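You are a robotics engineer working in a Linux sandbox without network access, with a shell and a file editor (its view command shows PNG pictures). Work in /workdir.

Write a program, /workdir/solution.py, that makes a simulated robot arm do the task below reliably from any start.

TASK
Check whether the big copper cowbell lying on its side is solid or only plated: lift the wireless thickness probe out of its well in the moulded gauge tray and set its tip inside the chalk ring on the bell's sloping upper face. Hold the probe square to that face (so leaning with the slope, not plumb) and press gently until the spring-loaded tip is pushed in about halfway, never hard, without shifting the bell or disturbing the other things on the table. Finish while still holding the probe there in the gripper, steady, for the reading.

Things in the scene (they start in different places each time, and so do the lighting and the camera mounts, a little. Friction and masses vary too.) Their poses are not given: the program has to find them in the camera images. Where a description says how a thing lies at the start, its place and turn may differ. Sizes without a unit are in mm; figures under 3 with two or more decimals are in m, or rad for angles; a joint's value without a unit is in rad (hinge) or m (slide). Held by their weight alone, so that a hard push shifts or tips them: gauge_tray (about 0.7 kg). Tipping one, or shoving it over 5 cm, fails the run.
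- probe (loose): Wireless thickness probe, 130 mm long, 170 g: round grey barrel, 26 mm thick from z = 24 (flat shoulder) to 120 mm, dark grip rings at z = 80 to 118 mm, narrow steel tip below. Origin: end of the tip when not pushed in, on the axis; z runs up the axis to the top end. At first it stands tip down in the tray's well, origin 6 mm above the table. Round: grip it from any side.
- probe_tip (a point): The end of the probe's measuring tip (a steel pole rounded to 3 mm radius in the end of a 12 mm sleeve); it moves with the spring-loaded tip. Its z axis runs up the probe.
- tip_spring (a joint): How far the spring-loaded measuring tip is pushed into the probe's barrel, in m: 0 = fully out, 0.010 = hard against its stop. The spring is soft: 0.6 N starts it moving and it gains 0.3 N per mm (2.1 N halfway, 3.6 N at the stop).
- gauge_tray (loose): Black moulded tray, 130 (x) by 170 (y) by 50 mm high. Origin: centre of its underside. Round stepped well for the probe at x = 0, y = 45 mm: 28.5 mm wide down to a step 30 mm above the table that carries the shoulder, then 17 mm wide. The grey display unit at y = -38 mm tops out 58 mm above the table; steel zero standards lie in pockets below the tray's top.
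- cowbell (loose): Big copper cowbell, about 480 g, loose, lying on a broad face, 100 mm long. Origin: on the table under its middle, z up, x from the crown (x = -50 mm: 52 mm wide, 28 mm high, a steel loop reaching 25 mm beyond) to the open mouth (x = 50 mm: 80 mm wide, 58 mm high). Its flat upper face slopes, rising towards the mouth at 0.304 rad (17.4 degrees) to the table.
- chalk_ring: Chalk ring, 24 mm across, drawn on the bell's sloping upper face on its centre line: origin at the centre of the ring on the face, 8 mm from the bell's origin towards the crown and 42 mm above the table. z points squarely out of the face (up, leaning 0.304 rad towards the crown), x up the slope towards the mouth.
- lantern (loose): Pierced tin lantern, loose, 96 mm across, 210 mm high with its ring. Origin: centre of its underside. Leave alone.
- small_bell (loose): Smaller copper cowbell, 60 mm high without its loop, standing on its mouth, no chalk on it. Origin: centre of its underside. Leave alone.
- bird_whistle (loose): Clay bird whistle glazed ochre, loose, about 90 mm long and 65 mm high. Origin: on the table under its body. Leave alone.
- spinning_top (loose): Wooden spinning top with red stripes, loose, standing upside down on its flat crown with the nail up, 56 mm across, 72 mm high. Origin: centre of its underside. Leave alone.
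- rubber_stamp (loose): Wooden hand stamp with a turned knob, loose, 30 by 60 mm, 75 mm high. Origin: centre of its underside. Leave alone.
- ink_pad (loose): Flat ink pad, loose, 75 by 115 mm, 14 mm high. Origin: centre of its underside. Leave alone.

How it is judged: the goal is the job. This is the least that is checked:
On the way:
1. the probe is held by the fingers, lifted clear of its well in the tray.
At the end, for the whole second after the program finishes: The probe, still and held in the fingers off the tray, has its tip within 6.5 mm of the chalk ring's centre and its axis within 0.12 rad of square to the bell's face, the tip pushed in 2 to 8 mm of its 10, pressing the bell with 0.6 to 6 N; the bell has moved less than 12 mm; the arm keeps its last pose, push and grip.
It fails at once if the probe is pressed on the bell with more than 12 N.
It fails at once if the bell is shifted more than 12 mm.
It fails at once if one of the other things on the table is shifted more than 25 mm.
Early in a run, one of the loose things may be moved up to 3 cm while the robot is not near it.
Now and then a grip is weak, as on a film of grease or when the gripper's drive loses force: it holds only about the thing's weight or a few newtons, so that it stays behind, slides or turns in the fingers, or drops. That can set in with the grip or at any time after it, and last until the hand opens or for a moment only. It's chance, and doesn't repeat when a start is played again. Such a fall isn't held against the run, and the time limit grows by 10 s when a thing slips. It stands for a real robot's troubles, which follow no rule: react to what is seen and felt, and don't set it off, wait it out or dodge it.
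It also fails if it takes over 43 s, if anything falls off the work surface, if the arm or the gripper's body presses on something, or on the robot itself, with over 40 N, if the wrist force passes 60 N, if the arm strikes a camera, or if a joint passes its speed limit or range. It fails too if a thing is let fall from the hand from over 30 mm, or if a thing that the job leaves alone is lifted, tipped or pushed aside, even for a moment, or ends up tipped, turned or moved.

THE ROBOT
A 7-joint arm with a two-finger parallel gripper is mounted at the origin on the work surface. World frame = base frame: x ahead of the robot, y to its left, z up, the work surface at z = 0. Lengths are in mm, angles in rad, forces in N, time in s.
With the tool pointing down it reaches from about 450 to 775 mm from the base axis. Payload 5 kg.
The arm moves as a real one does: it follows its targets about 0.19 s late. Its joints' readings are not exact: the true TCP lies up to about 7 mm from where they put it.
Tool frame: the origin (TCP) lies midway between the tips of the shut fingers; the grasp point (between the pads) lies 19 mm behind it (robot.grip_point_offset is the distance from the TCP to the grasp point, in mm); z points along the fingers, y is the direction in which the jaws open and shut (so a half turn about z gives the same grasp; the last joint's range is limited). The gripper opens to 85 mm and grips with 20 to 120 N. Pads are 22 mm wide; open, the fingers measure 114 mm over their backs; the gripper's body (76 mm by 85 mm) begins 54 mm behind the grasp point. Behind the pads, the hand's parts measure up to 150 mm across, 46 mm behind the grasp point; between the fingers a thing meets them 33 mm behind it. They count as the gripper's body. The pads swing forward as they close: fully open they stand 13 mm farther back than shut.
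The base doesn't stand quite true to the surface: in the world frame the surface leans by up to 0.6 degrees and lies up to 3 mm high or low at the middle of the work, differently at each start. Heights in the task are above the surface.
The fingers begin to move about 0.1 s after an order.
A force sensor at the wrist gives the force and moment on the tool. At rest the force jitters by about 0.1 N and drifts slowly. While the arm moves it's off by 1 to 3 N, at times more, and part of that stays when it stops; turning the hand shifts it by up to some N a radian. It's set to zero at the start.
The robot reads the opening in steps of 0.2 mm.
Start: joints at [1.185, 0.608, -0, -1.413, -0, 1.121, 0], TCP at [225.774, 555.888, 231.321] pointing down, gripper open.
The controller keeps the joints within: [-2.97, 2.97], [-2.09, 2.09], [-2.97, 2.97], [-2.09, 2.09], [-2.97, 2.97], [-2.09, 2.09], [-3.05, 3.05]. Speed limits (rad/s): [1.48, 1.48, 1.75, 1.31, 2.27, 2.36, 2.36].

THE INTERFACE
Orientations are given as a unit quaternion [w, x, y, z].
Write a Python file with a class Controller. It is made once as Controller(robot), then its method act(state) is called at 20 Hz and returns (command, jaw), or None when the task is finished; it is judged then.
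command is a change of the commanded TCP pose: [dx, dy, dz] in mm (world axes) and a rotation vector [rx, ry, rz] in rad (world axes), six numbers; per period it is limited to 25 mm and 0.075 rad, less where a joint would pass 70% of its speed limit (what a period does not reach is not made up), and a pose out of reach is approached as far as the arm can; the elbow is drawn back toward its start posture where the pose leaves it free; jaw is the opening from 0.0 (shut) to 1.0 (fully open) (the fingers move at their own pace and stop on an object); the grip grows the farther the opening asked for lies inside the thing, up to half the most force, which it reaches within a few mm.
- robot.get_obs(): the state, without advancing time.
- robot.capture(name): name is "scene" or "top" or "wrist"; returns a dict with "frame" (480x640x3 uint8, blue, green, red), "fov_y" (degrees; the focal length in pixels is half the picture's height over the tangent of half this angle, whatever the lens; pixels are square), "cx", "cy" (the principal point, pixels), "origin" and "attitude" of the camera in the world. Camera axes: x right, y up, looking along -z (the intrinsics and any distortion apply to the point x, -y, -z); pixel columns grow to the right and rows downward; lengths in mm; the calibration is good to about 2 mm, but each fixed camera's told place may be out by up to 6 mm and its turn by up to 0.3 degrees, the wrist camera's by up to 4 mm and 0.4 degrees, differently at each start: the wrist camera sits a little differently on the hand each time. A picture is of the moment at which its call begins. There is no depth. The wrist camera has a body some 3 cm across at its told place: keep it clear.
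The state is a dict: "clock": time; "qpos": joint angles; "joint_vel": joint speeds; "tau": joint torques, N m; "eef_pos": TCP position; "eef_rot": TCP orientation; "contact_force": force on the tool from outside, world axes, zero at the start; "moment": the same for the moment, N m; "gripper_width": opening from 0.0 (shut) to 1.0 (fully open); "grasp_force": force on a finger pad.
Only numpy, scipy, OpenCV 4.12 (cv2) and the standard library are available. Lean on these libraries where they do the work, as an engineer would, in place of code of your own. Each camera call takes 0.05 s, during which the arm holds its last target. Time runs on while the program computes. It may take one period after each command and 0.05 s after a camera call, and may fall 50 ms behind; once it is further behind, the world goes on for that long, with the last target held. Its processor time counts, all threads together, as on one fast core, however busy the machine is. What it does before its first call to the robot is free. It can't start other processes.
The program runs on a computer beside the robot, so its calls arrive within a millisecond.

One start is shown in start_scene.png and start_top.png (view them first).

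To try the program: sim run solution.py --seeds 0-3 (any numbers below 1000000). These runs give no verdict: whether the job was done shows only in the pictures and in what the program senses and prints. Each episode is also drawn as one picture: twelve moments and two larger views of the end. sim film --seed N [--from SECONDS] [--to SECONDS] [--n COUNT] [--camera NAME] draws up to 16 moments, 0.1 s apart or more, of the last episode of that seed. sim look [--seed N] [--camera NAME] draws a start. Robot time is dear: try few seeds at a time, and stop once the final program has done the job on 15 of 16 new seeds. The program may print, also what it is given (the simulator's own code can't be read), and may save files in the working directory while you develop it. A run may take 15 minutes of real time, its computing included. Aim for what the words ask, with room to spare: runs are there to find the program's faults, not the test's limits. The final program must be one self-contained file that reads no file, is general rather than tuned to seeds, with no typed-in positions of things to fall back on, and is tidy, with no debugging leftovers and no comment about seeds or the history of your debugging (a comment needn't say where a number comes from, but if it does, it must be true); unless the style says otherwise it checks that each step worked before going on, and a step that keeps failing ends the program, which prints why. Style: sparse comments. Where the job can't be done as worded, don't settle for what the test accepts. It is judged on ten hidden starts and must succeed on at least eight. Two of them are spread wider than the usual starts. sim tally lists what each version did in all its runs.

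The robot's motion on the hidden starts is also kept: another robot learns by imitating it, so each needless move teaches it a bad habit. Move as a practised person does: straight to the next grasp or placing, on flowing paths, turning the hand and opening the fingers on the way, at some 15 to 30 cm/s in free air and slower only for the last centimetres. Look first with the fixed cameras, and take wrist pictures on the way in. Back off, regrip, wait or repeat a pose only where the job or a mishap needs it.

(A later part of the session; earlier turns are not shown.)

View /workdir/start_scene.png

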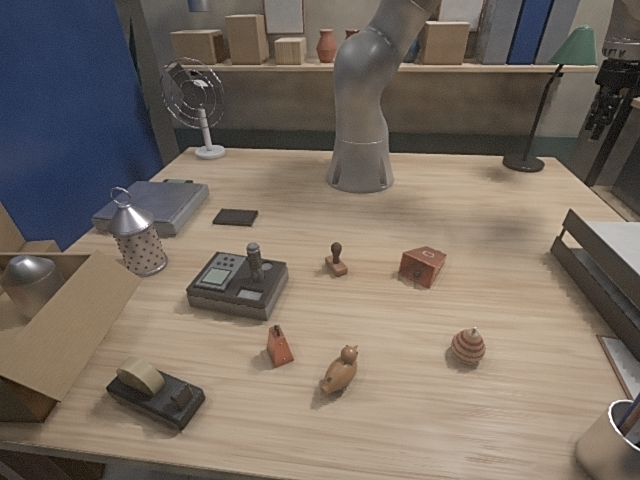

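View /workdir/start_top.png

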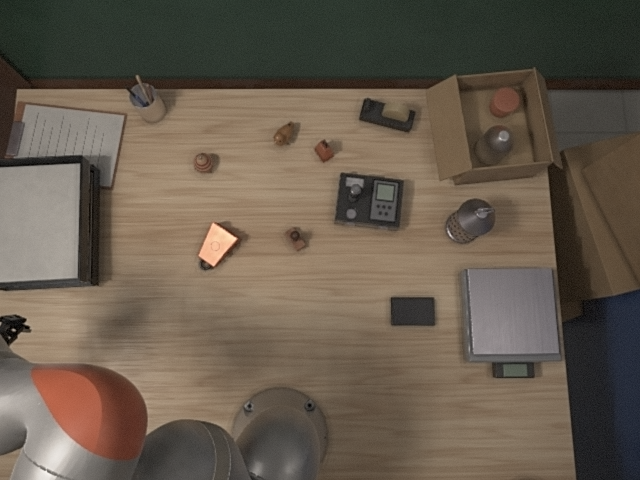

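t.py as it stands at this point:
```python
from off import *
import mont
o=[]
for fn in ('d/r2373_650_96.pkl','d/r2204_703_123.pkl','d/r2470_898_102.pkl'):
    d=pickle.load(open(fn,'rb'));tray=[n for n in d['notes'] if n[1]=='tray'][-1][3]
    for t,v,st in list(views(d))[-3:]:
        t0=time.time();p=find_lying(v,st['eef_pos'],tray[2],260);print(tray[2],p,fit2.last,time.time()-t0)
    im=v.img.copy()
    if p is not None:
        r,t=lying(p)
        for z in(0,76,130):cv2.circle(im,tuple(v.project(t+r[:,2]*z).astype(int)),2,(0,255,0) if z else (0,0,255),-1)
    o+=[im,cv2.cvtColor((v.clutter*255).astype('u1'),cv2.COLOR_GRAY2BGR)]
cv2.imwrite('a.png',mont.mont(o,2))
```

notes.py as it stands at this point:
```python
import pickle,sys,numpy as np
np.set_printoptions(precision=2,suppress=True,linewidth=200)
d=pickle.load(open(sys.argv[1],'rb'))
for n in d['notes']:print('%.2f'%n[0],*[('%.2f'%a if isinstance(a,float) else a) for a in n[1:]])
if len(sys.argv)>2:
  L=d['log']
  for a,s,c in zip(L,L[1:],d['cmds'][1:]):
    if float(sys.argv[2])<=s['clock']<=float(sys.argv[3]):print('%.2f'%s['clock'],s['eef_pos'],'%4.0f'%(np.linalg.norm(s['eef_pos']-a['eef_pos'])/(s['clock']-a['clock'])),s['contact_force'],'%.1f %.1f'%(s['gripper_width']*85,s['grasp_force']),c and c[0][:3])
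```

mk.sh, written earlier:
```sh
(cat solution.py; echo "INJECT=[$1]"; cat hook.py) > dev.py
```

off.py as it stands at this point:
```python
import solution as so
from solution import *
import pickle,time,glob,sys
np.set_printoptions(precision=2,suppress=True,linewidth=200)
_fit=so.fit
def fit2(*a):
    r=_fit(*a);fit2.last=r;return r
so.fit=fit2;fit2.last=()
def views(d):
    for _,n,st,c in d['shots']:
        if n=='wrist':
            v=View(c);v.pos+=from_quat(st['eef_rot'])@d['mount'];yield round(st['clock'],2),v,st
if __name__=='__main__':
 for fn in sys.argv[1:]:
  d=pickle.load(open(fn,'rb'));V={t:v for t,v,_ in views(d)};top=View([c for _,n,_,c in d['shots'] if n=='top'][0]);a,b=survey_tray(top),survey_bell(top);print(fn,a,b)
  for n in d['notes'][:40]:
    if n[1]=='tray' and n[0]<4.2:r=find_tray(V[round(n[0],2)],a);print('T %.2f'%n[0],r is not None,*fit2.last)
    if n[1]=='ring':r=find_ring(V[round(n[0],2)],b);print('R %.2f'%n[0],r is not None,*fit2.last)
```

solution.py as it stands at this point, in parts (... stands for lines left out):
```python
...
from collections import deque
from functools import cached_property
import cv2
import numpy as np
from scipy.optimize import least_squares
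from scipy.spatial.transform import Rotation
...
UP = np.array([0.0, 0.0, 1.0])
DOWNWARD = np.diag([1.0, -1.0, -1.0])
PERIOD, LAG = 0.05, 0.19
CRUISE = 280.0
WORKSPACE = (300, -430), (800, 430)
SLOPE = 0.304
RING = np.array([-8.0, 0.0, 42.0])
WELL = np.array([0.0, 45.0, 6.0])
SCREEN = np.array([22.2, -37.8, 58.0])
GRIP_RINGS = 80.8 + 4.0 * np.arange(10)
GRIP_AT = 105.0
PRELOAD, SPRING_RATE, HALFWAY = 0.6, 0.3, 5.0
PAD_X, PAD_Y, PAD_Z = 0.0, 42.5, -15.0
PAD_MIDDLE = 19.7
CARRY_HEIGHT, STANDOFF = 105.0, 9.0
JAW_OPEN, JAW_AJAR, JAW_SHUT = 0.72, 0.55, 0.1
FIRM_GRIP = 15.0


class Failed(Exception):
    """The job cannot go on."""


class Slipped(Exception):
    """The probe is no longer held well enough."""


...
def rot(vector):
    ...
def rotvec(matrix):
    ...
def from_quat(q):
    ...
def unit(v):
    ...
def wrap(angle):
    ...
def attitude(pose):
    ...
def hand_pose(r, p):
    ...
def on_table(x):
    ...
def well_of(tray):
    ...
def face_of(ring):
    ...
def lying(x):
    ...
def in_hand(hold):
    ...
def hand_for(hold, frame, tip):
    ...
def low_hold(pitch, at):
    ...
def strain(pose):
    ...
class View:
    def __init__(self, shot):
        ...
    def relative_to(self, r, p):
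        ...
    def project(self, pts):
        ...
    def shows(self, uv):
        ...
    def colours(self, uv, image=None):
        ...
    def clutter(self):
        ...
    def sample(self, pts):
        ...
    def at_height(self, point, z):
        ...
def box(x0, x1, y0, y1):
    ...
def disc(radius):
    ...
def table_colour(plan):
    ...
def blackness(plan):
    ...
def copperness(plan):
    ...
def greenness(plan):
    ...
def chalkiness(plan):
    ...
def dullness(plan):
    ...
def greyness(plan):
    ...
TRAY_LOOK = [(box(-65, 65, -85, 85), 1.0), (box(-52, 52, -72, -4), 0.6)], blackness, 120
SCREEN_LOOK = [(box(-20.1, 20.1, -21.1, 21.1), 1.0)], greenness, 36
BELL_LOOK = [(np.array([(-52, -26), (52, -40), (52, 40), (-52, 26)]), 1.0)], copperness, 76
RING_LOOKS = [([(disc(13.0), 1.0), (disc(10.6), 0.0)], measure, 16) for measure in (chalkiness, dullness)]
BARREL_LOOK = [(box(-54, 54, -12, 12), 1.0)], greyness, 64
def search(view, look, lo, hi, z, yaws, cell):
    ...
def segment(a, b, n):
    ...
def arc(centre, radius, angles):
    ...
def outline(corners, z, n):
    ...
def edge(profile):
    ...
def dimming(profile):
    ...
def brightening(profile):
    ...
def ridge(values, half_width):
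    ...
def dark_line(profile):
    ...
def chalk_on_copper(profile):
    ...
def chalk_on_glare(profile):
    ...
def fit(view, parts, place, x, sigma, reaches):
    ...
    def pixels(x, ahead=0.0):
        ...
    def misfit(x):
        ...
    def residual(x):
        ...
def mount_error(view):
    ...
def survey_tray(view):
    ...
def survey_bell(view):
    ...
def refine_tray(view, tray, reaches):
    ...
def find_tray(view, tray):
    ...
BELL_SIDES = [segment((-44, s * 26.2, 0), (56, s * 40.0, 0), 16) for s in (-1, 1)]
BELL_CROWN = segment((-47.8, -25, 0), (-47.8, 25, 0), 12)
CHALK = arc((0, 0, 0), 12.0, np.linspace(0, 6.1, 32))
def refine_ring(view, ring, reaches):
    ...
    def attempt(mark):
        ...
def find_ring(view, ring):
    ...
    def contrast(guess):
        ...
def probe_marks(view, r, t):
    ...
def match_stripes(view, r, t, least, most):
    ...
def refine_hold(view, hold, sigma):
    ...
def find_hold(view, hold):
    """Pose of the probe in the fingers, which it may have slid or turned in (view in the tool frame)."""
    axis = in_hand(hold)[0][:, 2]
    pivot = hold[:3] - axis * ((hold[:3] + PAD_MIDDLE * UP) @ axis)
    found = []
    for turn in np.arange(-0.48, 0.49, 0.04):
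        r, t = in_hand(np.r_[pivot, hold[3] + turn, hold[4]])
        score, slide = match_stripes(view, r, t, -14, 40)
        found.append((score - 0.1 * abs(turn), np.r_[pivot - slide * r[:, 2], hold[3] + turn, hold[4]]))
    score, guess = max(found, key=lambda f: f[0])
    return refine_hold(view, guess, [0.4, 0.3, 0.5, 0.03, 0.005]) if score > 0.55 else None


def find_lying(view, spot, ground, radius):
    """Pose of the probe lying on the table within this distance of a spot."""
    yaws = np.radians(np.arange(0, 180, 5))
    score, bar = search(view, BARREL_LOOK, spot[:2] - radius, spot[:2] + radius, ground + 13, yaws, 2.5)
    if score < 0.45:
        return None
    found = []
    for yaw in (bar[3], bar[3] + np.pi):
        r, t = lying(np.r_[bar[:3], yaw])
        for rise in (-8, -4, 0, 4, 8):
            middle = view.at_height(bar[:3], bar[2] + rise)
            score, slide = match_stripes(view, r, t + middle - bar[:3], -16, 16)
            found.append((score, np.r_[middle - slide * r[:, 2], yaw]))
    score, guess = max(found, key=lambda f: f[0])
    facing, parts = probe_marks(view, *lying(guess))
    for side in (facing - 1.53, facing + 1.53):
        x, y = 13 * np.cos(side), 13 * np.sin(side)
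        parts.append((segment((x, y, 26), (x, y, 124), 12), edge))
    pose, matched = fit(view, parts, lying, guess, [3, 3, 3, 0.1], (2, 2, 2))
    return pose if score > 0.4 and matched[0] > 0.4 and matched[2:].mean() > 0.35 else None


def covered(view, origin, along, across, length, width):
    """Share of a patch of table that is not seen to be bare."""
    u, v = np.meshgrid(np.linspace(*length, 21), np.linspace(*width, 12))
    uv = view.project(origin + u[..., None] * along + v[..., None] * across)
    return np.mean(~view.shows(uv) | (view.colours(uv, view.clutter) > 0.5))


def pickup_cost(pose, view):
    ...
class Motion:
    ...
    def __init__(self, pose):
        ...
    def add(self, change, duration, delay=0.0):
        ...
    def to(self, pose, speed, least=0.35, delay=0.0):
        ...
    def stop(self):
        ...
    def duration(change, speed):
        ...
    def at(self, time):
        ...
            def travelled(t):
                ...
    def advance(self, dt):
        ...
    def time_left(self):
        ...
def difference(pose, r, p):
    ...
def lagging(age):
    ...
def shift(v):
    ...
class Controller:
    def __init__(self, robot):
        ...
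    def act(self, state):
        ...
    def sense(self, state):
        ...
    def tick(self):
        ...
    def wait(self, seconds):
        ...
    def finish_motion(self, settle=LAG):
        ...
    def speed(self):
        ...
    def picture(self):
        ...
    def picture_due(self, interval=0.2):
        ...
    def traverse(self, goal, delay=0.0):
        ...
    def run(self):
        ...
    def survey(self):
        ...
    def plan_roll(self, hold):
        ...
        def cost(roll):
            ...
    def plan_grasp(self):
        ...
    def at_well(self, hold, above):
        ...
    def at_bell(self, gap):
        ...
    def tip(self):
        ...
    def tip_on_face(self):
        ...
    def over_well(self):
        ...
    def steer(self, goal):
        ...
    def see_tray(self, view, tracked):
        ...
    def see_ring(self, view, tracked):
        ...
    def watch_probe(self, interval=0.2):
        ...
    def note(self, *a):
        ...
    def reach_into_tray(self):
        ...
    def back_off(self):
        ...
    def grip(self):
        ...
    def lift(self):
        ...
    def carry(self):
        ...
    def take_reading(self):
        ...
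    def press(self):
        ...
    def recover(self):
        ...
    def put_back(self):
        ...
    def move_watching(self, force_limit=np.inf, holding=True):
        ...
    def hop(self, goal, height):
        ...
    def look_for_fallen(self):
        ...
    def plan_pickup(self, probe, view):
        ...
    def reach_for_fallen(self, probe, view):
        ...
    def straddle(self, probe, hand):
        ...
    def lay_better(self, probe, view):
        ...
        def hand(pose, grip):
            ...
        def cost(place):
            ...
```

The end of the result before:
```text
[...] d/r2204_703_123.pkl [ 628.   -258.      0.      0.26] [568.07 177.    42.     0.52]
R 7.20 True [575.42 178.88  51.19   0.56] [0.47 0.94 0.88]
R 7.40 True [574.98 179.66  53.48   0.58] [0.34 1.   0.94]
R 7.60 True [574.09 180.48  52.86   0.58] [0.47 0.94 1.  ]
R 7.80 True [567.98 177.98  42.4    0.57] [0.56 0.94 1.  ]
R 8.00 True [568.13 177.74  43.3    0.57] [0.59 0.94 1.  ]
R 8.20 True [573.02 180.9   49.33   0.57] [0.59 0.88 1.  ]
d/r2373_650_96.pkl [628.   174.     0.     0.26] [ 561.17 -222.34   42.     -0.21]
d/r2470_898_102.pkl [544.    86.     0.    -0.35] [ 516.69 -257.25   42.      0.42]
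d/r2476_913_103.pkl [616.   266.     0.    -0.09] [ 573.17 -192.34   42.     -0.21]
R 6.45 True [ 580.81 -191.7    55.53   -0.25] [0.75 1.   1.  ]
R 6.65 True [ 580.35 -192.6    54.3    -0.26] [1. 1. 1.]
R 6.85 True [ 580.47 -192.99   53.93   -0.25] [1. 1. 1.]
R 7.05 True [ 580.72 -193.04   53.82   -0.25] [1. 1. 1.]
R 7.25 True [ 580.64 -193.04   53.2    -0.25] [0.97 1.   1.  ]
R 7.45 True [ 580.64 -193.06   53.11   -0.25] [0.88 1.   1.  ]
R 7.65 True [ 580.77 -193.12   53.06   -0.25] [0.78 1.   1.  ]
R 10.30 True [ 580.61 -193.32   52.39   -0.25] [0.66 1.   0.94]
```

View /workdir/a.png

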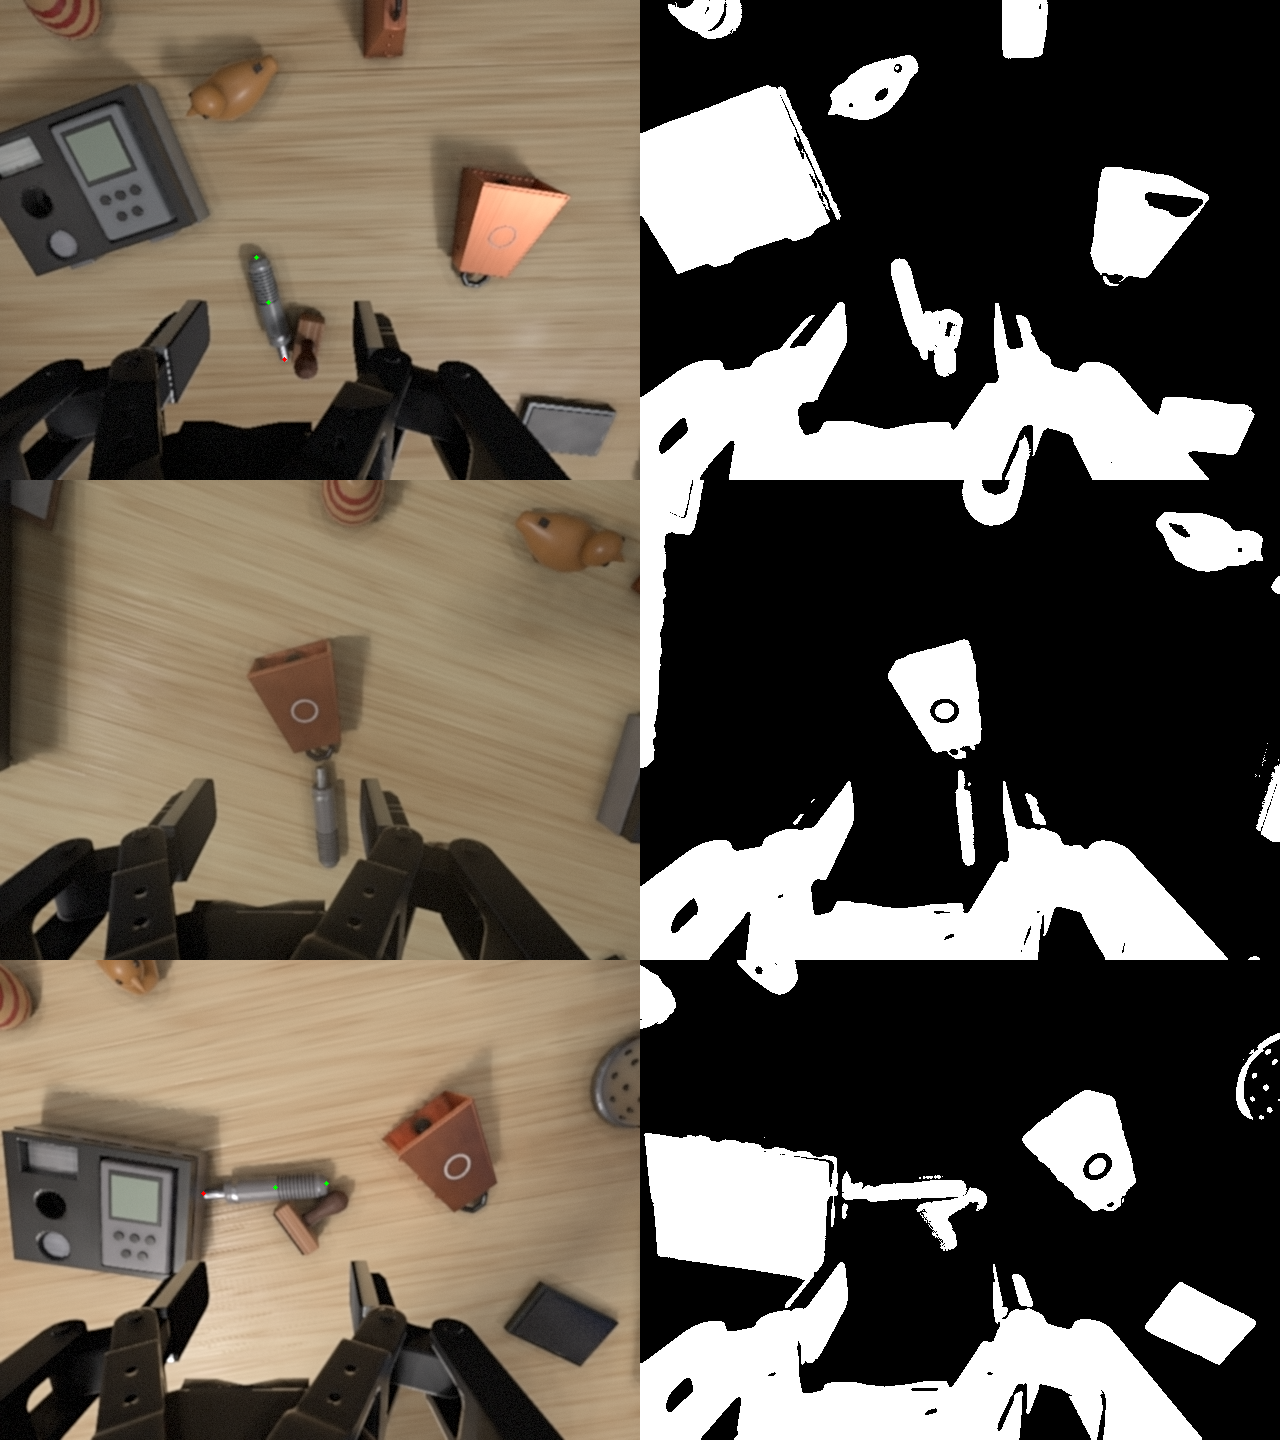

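```bash
cd /workdir; cat > ed.py <<'E'
s=open('solution.py').read()
def rep(a,b):
    global s
    assert s.count(a)==1,(s.count(a),a)
    s=s.replace(a,b)
def between(a,b,new):
    global s
    i=s.index(a);j=s.index(b,i) if b else len(s);s=s[:i]+new+s[j:]
def save(): open('solution.py','w').write(s)
E
python3 - <<'E'
from ed import *
between("    found = []\n    for yaw in (bar[3]","def covered",'''    found = []
    for yaw in (bar[3], bar[3] + np.pi):
        r, t = lying(np.r_[bar[:3], yaw])
        score, slide = match_stripes(view, r, t, -12, 12)
        guess = np.r_[bar[:3] - slide * r[:, 2], yaw]
        facing, parts = probe_marks(view, *lying(guess))
        for thick, start, end in ((13, 26, 124), (6, 4, 20)):
            sides = [thick * np.array([np.cos(a), np.sin(a)]) for a in (facing - 1.53, facing + 1.53)]
            parts.append((np.vstack([segment((*p, start), (*p, end), 10) for p in sides]), edge))
        pose, matched = fit(view, parts, lying, guess, [3, 3, 0.6, 0.1], (3, 2, 2))
        found.append((2 * score + matched.sum(), pose))
    score, pose = max(found, key=lambda f: f[0])
    return pose if score > 2.6 else None


''')
rep("    return pose if score > 2.6","    DBG.append([f[0] for f in found])\n    return pose if score > 2.6")
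rep("class Failed(","DBG = []\nclass Failed(")
save()
s=open('off.py').read().replace("r is not None,*fit2.last","r");open('off.py','w').write(s)
E
sed -i 's/fit2.last,/DBG[-1],/' t.py; python3 t.py;  python3 off.py d/r*.pkl | grep -v "^T.*\["; mv d/r*.pkl d/old;  sh mk.sh "(1.5,.5,.36),(2.5,.5,.36),(1.4,.5,.36)"; sim run dev.py --seeds 8-9
```

```text
7.129357990376856 [490.44  16.41  20.51   0.16] [np.float64(4.62615989957537), np.float64(2.0752394914627077)] 0.11136960983276367
7.129357990376856 [490.29  17.67  20.66   0.16] [np.float64(4.434922909736633), np.float64(2.5113033754484997)] 0.09753537178039551
7.129357990376856 [490.4   17.27  20.7    0.16] [np.float64(4.099644194330487), np.float64(2.2898074524743217)] 0.09325766563415527
6.596705743988386 [438.98 116.39  19.97   3.51] [np.float64(1.61267557484763), np.float64(3.5400800057819914)] 0.09238624572753906
6.596705743988386 [439.29 116.4   20.11   3.51] [np.float64(1.8868215935570853), np.float64(3.8650941950934277)] 0.09772562980651855
6.596705743988386 [439.32 116.47  20.     3.51] [np.float64(1.6326290369033813), np.float64(3.408533940996443)] 0.11088156700134277
7.753568573196659 [531.79 -75.79  20.69   4.58] [np.float64(2.6881370868001664), np.float64(4.650349068641663)] 0.12942266464233398
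7.753568573196659 [531.85 -75.85  20.67   4.59] [np.float64(2.6529599223818097), np.float64(4.721602416038513)] 0.11578583717346191
7.753568573196659 [531.87 -75.93  20.85   4.58] [np.float64(2.717322291646685), np.float64(4.678285813331604)] 0.11690258979797363
d/r1907_954_206.pkl [504.   -86.     0.    -0.26] [528.69 249.75  42.     0.42]
R 16.85 [539.72 253.1   50.59   0.45]
R 17.05 [539.78 251.59  54.41   0.44]
R 17.25 [539.4  252.02  54.95   0.44]
R 17.45 [538.83 252.55  51.69   0.43]
R 17.65 [538.77 252.6   51.62   0.43]
d/r2099_852_100.pkl [568.   174.     0.    -0.44] [ 522.69 -220.75   42.     -0.42]
R 6.15 [ 534.68 -220.11   55.01   -0.47]
R 6.35 [ 534.99 -221.12   53.44   -0.47]
R 6.55 [ 534.85 -221.2    51.07   -0.47]
R 6.75 [ 535.46 -220.9    55.81   -0.47]
R 6.95 [ 535.44 -221.05   55.23   -0.47]
R 7.15 [ 535.54 -221.1    54.91   -0.47]
R 7.35 [ 535.53 -221.16   54.32   -0.47]
R 10.05 [ 535.51 -221.46   53.84   -0.47]
d/r2107_749_114.pkl [ 408.   -266.      0.     -0.17] [550.53 248.7   42.    -0.63]
R 7.60 [560.78 251.28  54.62  -0.67]
R 7.80 [560.37 251.04  56.07  -0.66]
R 8.00 [560.06 252.26  55.23  -0.65]
R 8.20 [560.02 252.63  55.25  -0.65]
R 8.40 [560.15 252.68  54.84  -0.65]
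R 8.60 [560.28 252.63  54.65  -0.65]
R 8.80 [559.61 253.36  52.85  -0.65]
R 11.45 [559.8  253.31  52.45  -0.65]
d/r2122_739_117.pkl [ 524.   -266.      0.      0.44] [510.04 271.84  42.    -0.1 ]
R 7.70 [524.89 264.05  51.75  -0.15]
R 7.90 [524.06 264.55  53.13  -0.15]
R 8.10 [523.5  265.49  52.05  -0.14]
R 8.30 [523.49 265.82  52.42  -0.14]
R 8.50 [523.59 265.88  52.36  -0.15]
R 8.70 [523.71 265.91  52.02  -0.14]
R 8.90 [523.73 265.95  51.53  -0.14]
R 11.75 [522.84 266.22  49.83  -0.14]
d/r2204_703_123.pkl [ 628.   -258.      0.      0.26] [568.07 177.    42.     0.52]
R 7.20 [572.88 178.38  49.38   0.56]
R 7.40 [571.65 179.56  47.81   0.57]
R 7.60 [570.93 179.67  47.08   0.57]
R 7.80 [570.7  179.4   46.33   0.57]
R 8.00 [570.64 179.33  45.45   0.57]
R 8.20 [570.43 179.25  46.44   0.57]
d/r2373_650_96.pkl [628.   174.     0.     0.26] [ 561.17 -222.34   42.     -0.21]
d/r2470_898_102.pkl [544.    86.     0.    -0.35] [ 516.69 -257.25   42.      0.42]
d/r2476_913_103.pkl [616.   266.     0.    -0.09] [ 573.17 -192.34   42.     -0.21]
R 6.45 [ 578.98 -192.     52.84   -0.25]
R 6.65 [ 579.36 -192.56   52.9    -0.25]
R 6.85 [ 579.66 -192.82   52.55   -0.25]
R 7.05 [ 579.77 -192.79   52.34   -0.25]
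R 7.25 [ 579.89 -192.87   52.23   -0.25]
R 7.45 [ 579.88 -192.82   52.05   -0.25]
R 7.65 [ 579.97 -192.87   51.93   -0.25]
R 10.30 [ 580.61 -193.32   52.39   -0.25]
seed 8: ran (21.15 s)
  peaks (forces smoothed over 0.04 s; joint_speed as a share of its limit): {'wrist_N': 12.94, 'joint_speed': 0.54}
  printed:
    inject (1.4, 0.5, 0.36) from 3.8
    Slip at 6.0 s: the probe has left the fingers
    Holding for the reading: tip in 5.1 mm, 0.4 mm off centre, 0.007 rad off square
    /workdir/d/r2373_650_198.pkl mount [-0.41  0.75  0.88] min grip 0.0
seed 9: stopped at 43.00 s: out of time (43.0 s, 0.33 s of it while the program computed)
  peaks (forces smoothed over 0.04 s; joint_speed as a share of its limit): {'wrist_N': 18.07, 'joint_speed': 0.7}
  printed:
    inject (2.5, 0.5, 0.36) from 5.05
    Slip at 8.3 s: the probe has left the fingers
    Setting the tip down again: tip in 5.9 mm, 0.9 mm off centre, 0.004 rad off square
    Setting the tip down again: tip in 4.0 mm, 1.7 mm off centre, 0.010 rad off square
    Slip at 35.4 s: the probe keeps moving in the fingers
seed 8 drawn, picture: /workdir/pics/film_19_8.png
seed 9 drawn, picture: /workdir/pics/film_19_9.png
2 run
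```

View /workdir/pics/film_19_8.png

View /workdir/pics/film_19_9.png

```bash
cd /workdir; python3 notes.py d/r2373_650_198.pkl 11 14.5; sim film --seed 9 --from 9 --to 34 --n 16 --camera wrist
```

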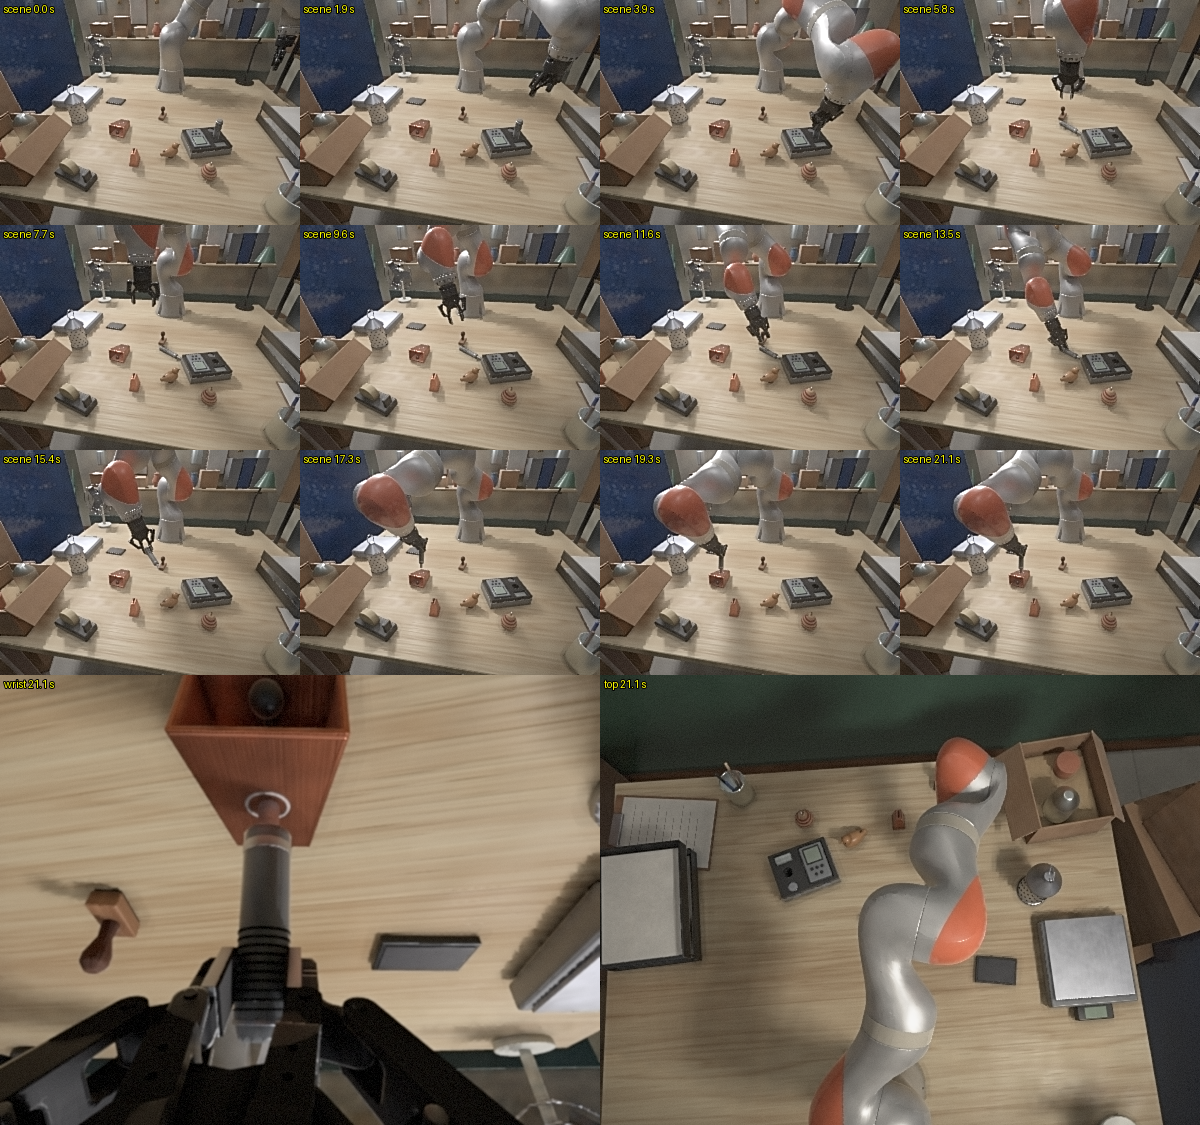

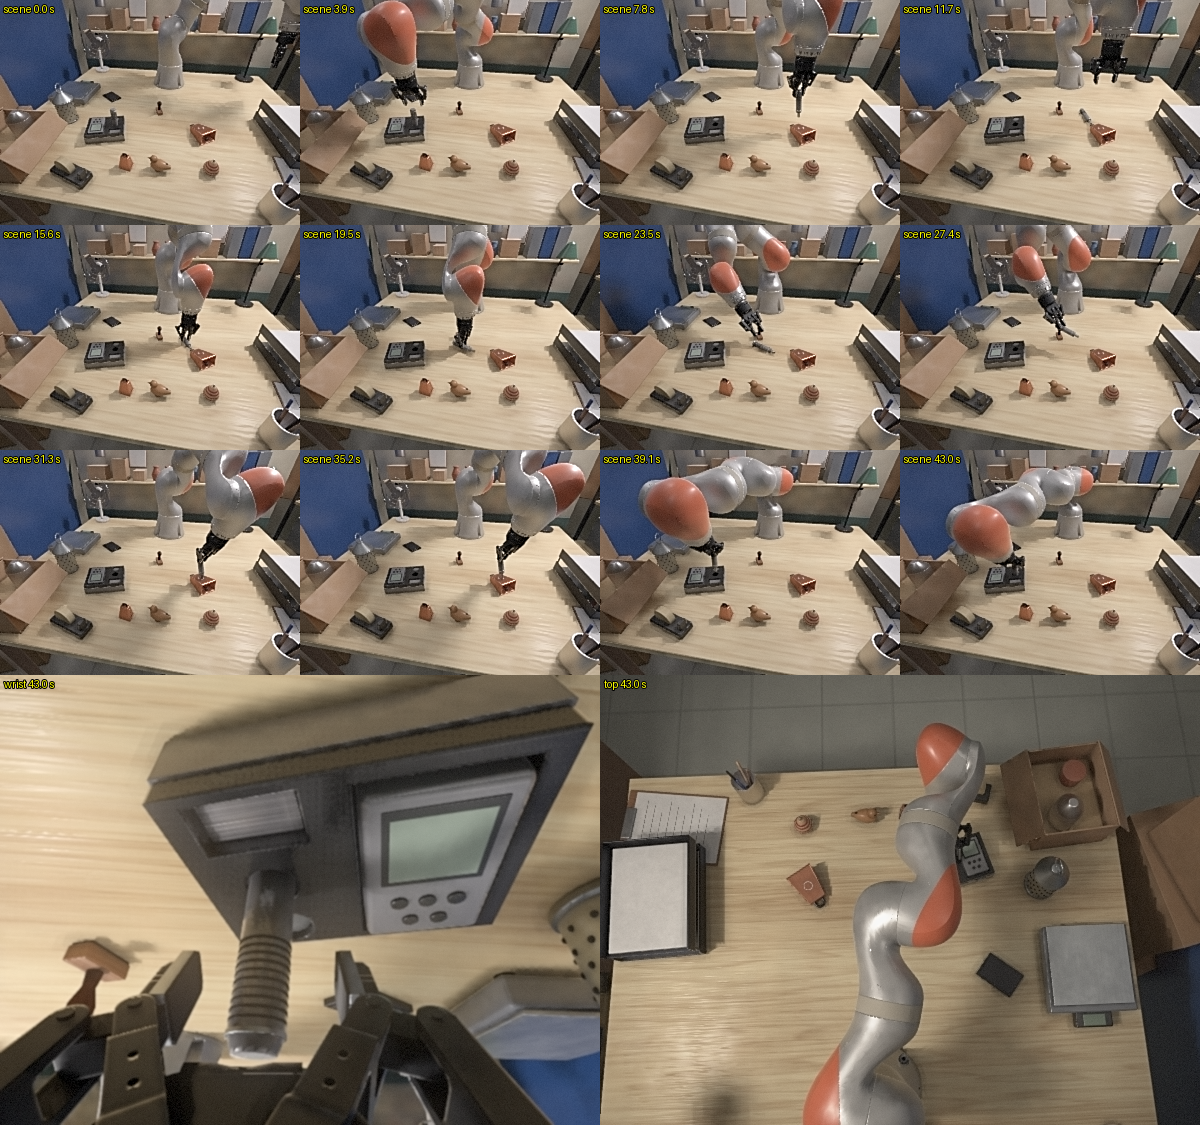

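```text
1.85 tray True [625.9  175.1    8.94   0.27]
2.05 tray True [627.05 175.98   9.54   0.26]
2.25 tray True [627.7  175.86   8.37   0.26]
2.45 tray True [627.65 175.84   7.5    0.27]
2.65 tray True [627.61 176.23   7.26   0.27]
2.85 tray True [627.56 176.31   7.12   0.27]
4.05 hold [  0.37  -0.17 -15.61   0.3   -0.01] 0
4.25 hold [  0.28  -0.23 -15.29   0.31  -0.01] 0
4.60 hold [  0.32  -0.19 -15.45   0.31  -0.01] 0
4.95 hold [  0.38  -0.24 -15.67   0.3   -0.01] 0
5.30 hold [  0.36  -0.2  -15.6    0.3   -0.  ] 0
5.65 hold None 0
11.05 lying [537.05  10.6   20.     4.11] [535.01   9.44  17.41   4.11]
13.60 hold [-9.42 -0.2  -5.    0.93 -0.  ] 0
13.80 hold [-9.44 -0.19 -5.02  0.93 -0.  ] 0
14.00 hold [-9.5  -0.09 -4.93  0.92 -0.  ] 0
14.35 hold [-9.46 -0.19 -4.91  0.93  0.  ] 0
14.70 hold [-9.44 -0.23 -4.9   0.93  0.  ] 0
15.05 hold [-9.33 -0.05 -4.63  0.95  0.  ] 0
15.40 hold [-9.2  -0.17 -4.63  0.95  0.  ] 0
15.75 hold [-9.12 -0.18 -4.73  0.95  0.  ] 0
15.95 hold [-9.32 -0.13 -5.11  0.92  0.  ] 0
15.95 ring True [ 565.33 -225.16   50.82   -0.2 ]
16.15 hold [-9.42 -0.32 -4.8   0.93  0.01] 0
16.15 ring True [ 565.38 -225.65   49.42   -0.2 ]
16.35 hold [-9.43 -0.26 -4.96  0.92  0.  ] 0
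16.35 ring True [ 565.53 -225.62   48.52   -0.2 ]
16.55 hold [-9.44 -0.33 -4.86  0.92  0.  ] 0
16.55 ring True [ 566.22 -225.47   49.32   -0.19]
16.75 hold [-9.35 -0.37 -4.99  0.92  0.01] 0
16.75 ring True [ 566.62 -225.13   49.22   -0.19]
16.95 hold [-9.35 -0.4  -5.    0.92  0.  ] 0
16.95 ring True [ 566.79 -224.94   48.75   -0.19]
17.15 hold [-9.44 -0.33 -4.78  0.93  0.01] 0
17.15 ring True [ 566.94 -224.73   48.58   -0.19]
17.35 hold [-9.43 -0.32 -4.71  0.93  0.01] 0
17.35 ring True [ 566.92 -224.46   48.57   -0.19]
19.80 hold [-9.45 -0.37 -4.8   0.92  0.  ] 0
19.80 ring True [ 566.98 -224.09   48.91   -0.19]
19.80 raw [-0.16 -0.24 -4.95]
19.80 end [-0.29 -0.23 -5.05] True
11.00 [526.84  -4.58  83.96]    4 [-0.29  0.33 -1.29] 46.8 0.0 [ 0.    0.   -0.04]
11.05 [526.85  -4.57  83.8 ]    3 [-0.25  0.27 -1.27] 46.8 0.0 [-0.27 -0.14 -0.36]
11.15 [526.83  -4.57  83.6 ]    2 [-0.28  0.54 -1.29] 46.8 0.0 [-0.48 -0.25 -0.6 ]
11.20 [526.83  -4.58  83.52]    2 [-0.36  0.43 -1.26] 46.8 0.0 [-0.59 -0.31 -0.76]
11.25 [526.73  -4.66  83.36]    4 [-0.09  0.45 -1.12] 46.8 0.0 [-0.48 -0.25 -0.83]
11.30 [526.5   -4.77  83.03]    8 [-0.1   0.47 -1.06] 46.8 0.0 [-0.24 -0.12 -0.91]
11.35 [526.14  -4.95  82.55]   13 [-0.2   0.21 -1.35] 46.8 0.0 [-0.04 -0.02 -1.2 ]
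11.40 [525.78  -5.13  81.95]   14 [-0.24  0.4  -1.34] 46.8 0.0 [ 0.   0.  -1.8]
11.45 [525.43  -5.34  81.2 ]   17 [-0.49  0.54 -1.37] 46.8 0.0 [ 0.   0.  -2.5]
11.50 [525.18  -5.46  80.26]   20 [-0.22  0.32 -1.26] 46.8 0.0 [ 0.   0.  -3.2]
11.55 [525.05  -5.58  79.01]   25 [-0.34  0.28 -0.99] 46.8 0.0 [ 0.    0.   -3.85]
11.60 [524.96  -5.62  77.3 ]   34 [-0.17  0.54 -0.78] 46.8 0.0 [ 0.    0.   -4.38]
11.65 [524.91  -5.66  75.05]   45 [-0.11  0.37 -1.16] 46.8 0.0 [ 0.    0.   -4.77]
11.70 [524.86  -5.68  72.19]   57 [-0.44  0.12 -0.75] 46.8 0.0 [ 0.    0.   -4.97]
11.75 [524.88  -5.73  68.83]   67 [-0.18  0.44 -0.6 ] 46.8 0.0 [ 0.  0. -5.]
11.80 [524.87  -5.75  64.97]   77 [-0.32  0.03 -0.66] 46.8 0.0 [ 0.    0.   -4.98]
11.85 [524.87  -5.74  60.71]   85 [-0.26  0.43 -0.86] 46.8 0.0 [ 0.    0.   -4.79]
11.90 [524.87  -5.76  56.18]   90 [-0.64  0.17 -0.8 ] 46.8 0.0 [ 0.    0.   -4.45]
11.95 [524.87  -5.77  51.49]   94 [ 0.02  0.29 -1.18] 46.8 0.0 [ 0.    0.   -3.98]
12.00 [524.86  -5.78  46.78]   94 [-0.18  0.76 -1.36] 46.8 0.0 [ 0.    0.   -3.41]
12.05 [524.83  -5.78  42.14]   93 [ 0.18  0.12 -2.03] 46.8 0.0 [ 0.    0.   -2.79]
12.10 [524.84  -5.77  37.77]   87 [-0.15  0.82 -1.68] 46.8 0.0 [ 0.    0.   -2.17]
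12.15 [524.82  -5.76  33.75]   81 [-0.81  0.77 -1.53] 46.8 0.0 [ 0.   0.  -1.6]
12.20 [524.79  -5.74  30.16]   72 [-0.65  0.48 -1.63] 46.8 0.0 [ 0.    0.   -1.12]
12.25 [524.78  -5.74  27.1 ]   61 [-0.3  -0.04 -1.53] 46.8 0.0 [ 0.    0.   -0.77]
12.30 [524.78  -5.73  24.58]   50 [-0.58  0.49 -1.54] 46.8 0.0 [ 0.    0.   -0.58]
12.35 [524.76  -5.7   22.53]   41 [-0.32  0.86 -1.4 ] 46.8 0.0 [ 0.    0.   -0.51]
12.40 [524.72  -5.68  20.93]   32 [-0.02  0.14 -1.67] 46.8 0.0 [ 0.    0.   -0.44]
12.45 [524.73  -5.67  19.7 ]   24 [-0.18  0.17 -1.28] 46.8 0.0 [ 0.    0.   -0.35]
12.50 [524.74  -5.68  18.75]   19 [-0.1   0.33 -1.33] 46.8 0.0 [ 0.    0.   -0.25]
12.55 [524.73  -5.69  17.99]   15 [-0.42  0.46 -1.55] 46.8 0.0 [ 0.    0.   -0.16]
12.60 [524.73  -5.68  17.4 ]   12 [-0.43  0.24 -1.49] 46.8 0.0 [ 0.    0.   -0.09]
12.65 [524.74  -5.69  16.93]    9 [-0.41  0.27 -1.37] 46.8 0.0 [ 0.    0.   -0.05]
12.70 [524.74  -5.69  16.57]    7 [-0.16  0.39 -1.45] 46.8 0.0 [ 0.    0.   -0.02]
12.75 [524.75  -5.68  16.32]    5 [-0.19  0.56 -1.11] 46.8 0.0 [ 0.    0.   -0.02]
12.80 [524.74  -5.66  16.15]    4 [-0.12  0.42 -0.88] 46.8 0.0 [ 0.    0.   -0.02]
12.85 [524.74  -5.67  16.02]    3 [-0.16  0.57 -0.89] 46.8 0.0 [ 0.    0.   -0.01]
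12.90 [524.75  -5.68  15.94]    2 [-0.01  0.61 -0.97] 46.8 0.0 [ 0.    0.   -0.01]
12.95 [524.74  -5.66  15.88]    1 [-0.19  0.64 -1.01] 46.8 0.0 [ 0.    0.   -0.01]
13.00 [524.75  -5.66  15.84]    1 [ 0.02  0.57 -1.11] 46.8 0.0 [ 0.    0.   -0.01]
13.05 [524.76  -5.67  15.82]    1 [ 0.03  0.63 -1.01] 46.8 0.0 [ 0.    0.   -0.01]
13.10 [524.76  -5.66  15.8 ]    1 [ 0.04  0.65 -0.99] 46.8 0.0 [ 0.    0.   -0.01]
13.15 [524.75  -5.67  15.77]    1 [ 0.    0.66 -0.9 ] 46.8 0.0 [ 0.  0. -0.]
13.20 [524.76  -5.68  15.76]    0 [-0.2   0.89 -1.47] 41.0 0.0 [ 0.  0. -0.]
13.25 [524.76  -5.67  15.75]    0 [-0.28  0.66 -1.19] 33.6 0.0 [ 0.  0. -0.]
13.30 [524.76  -5.67  15.73]    0 [-0.    0.62 -1.14] 26.0 0.0 [ 0.  0. -0.]
13.35 [524.85  -5.68  15.9 ]    4 [-4.06 -2.99 10.91] 23.3 58.2 [ 0.    0.   -0.05]
13.40 [524.83  -5.67  15.9 ]    0 [-3.6  -2.72 10.03] 23.1 58.2 [0.   0.   0.73]
13.50 [524.83  -5.68  15.88]    0 [-4.03 -2.83 10.97] 23.1 58.3 [0.   0.   1.71]
13.55 [524.82  -5.66  15.95]    1 [-2.46 -1.48  6.28] 23.1 58.4 [0.   0.   3.14]
13.60 [524.75  -5.69  16.16]    4 [-0.15  0.37 -2.94] 23.1 58.8 [ 0.    0.   11.32]
13.70 [524.71  -5.71  18.19]   20 [-0.17  0.45 -3.46] 23.1 58.8 [0.   0.   8.08]
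13.75 [524.59  -5.67  20.3 ]   42 [-0.64  0.56 -5.14] 23.1 58.8 [0.   0.   9.35]
13.80 [524.62  -5.7   24.56]   85 [ 0.2   0.75 -4.42] 23.1 58.8 [ 0.    0.   19.99]
13.90 [524.87  -5.79  36.73]  122 [ 0.36  0.85 -2.51] 23.1 58.8 [ 0.   0.  10.2]
13.95 [524.84  -5.83  43.45]  134 [-0.72  0.59 -6.08] 23.1 58.9 [0.   0.   9.37]
14.00 [524.91  -5.89  52.5 ]  181 [-0.2   0.59 -3.54] 23.1 58.8 [ 0.    0.   14.78]
14.10 [525.22  -6.    71.59]  191 [-0.6   0.93 -1.79] 23.1 58.8 [0.   0.   4.79]
14.15 [525.16  -6.    79.63]  161 [-1.23  0.06 -4.3 ] 23.1 58.9 [0.   0.   3.01]
14.20 [525.12  -6.    88.03]  168 [-0.59  0.17 -1.89] 23.1 58.8 [-0.02 -0.04  1.64]
14.25 [525.17  -5.99  95.58]  151 [ 0.06  0.52 -1.68] 23.1 58.8 [-0.07 -0.28  0.72]
14.30 [525.12  -5.96 101.62]  121 [-0.1   0.68 -1.47] 23.1 58.8 [-0.05 -0.73  0.37]
14.35 [525.02  -5.94 106.1 ]   90 [-0.53  0.77 -1.75] 23.1 58.8 [-0.13 -3.51  1.3 ]
14.45 [524.79  -6.31 111.32]   52 [-0.18  0.36 -2.24] 23.1 58.8 [-0.11 -2.98  1.11]
14.50 [524.62  -6.79 112.74]   30 [-0.75  1.05 -3.15] 23.1 58.8 [-0.14 -3.81  1.42]
picture: /workdir/pics/part_0_9.png
```

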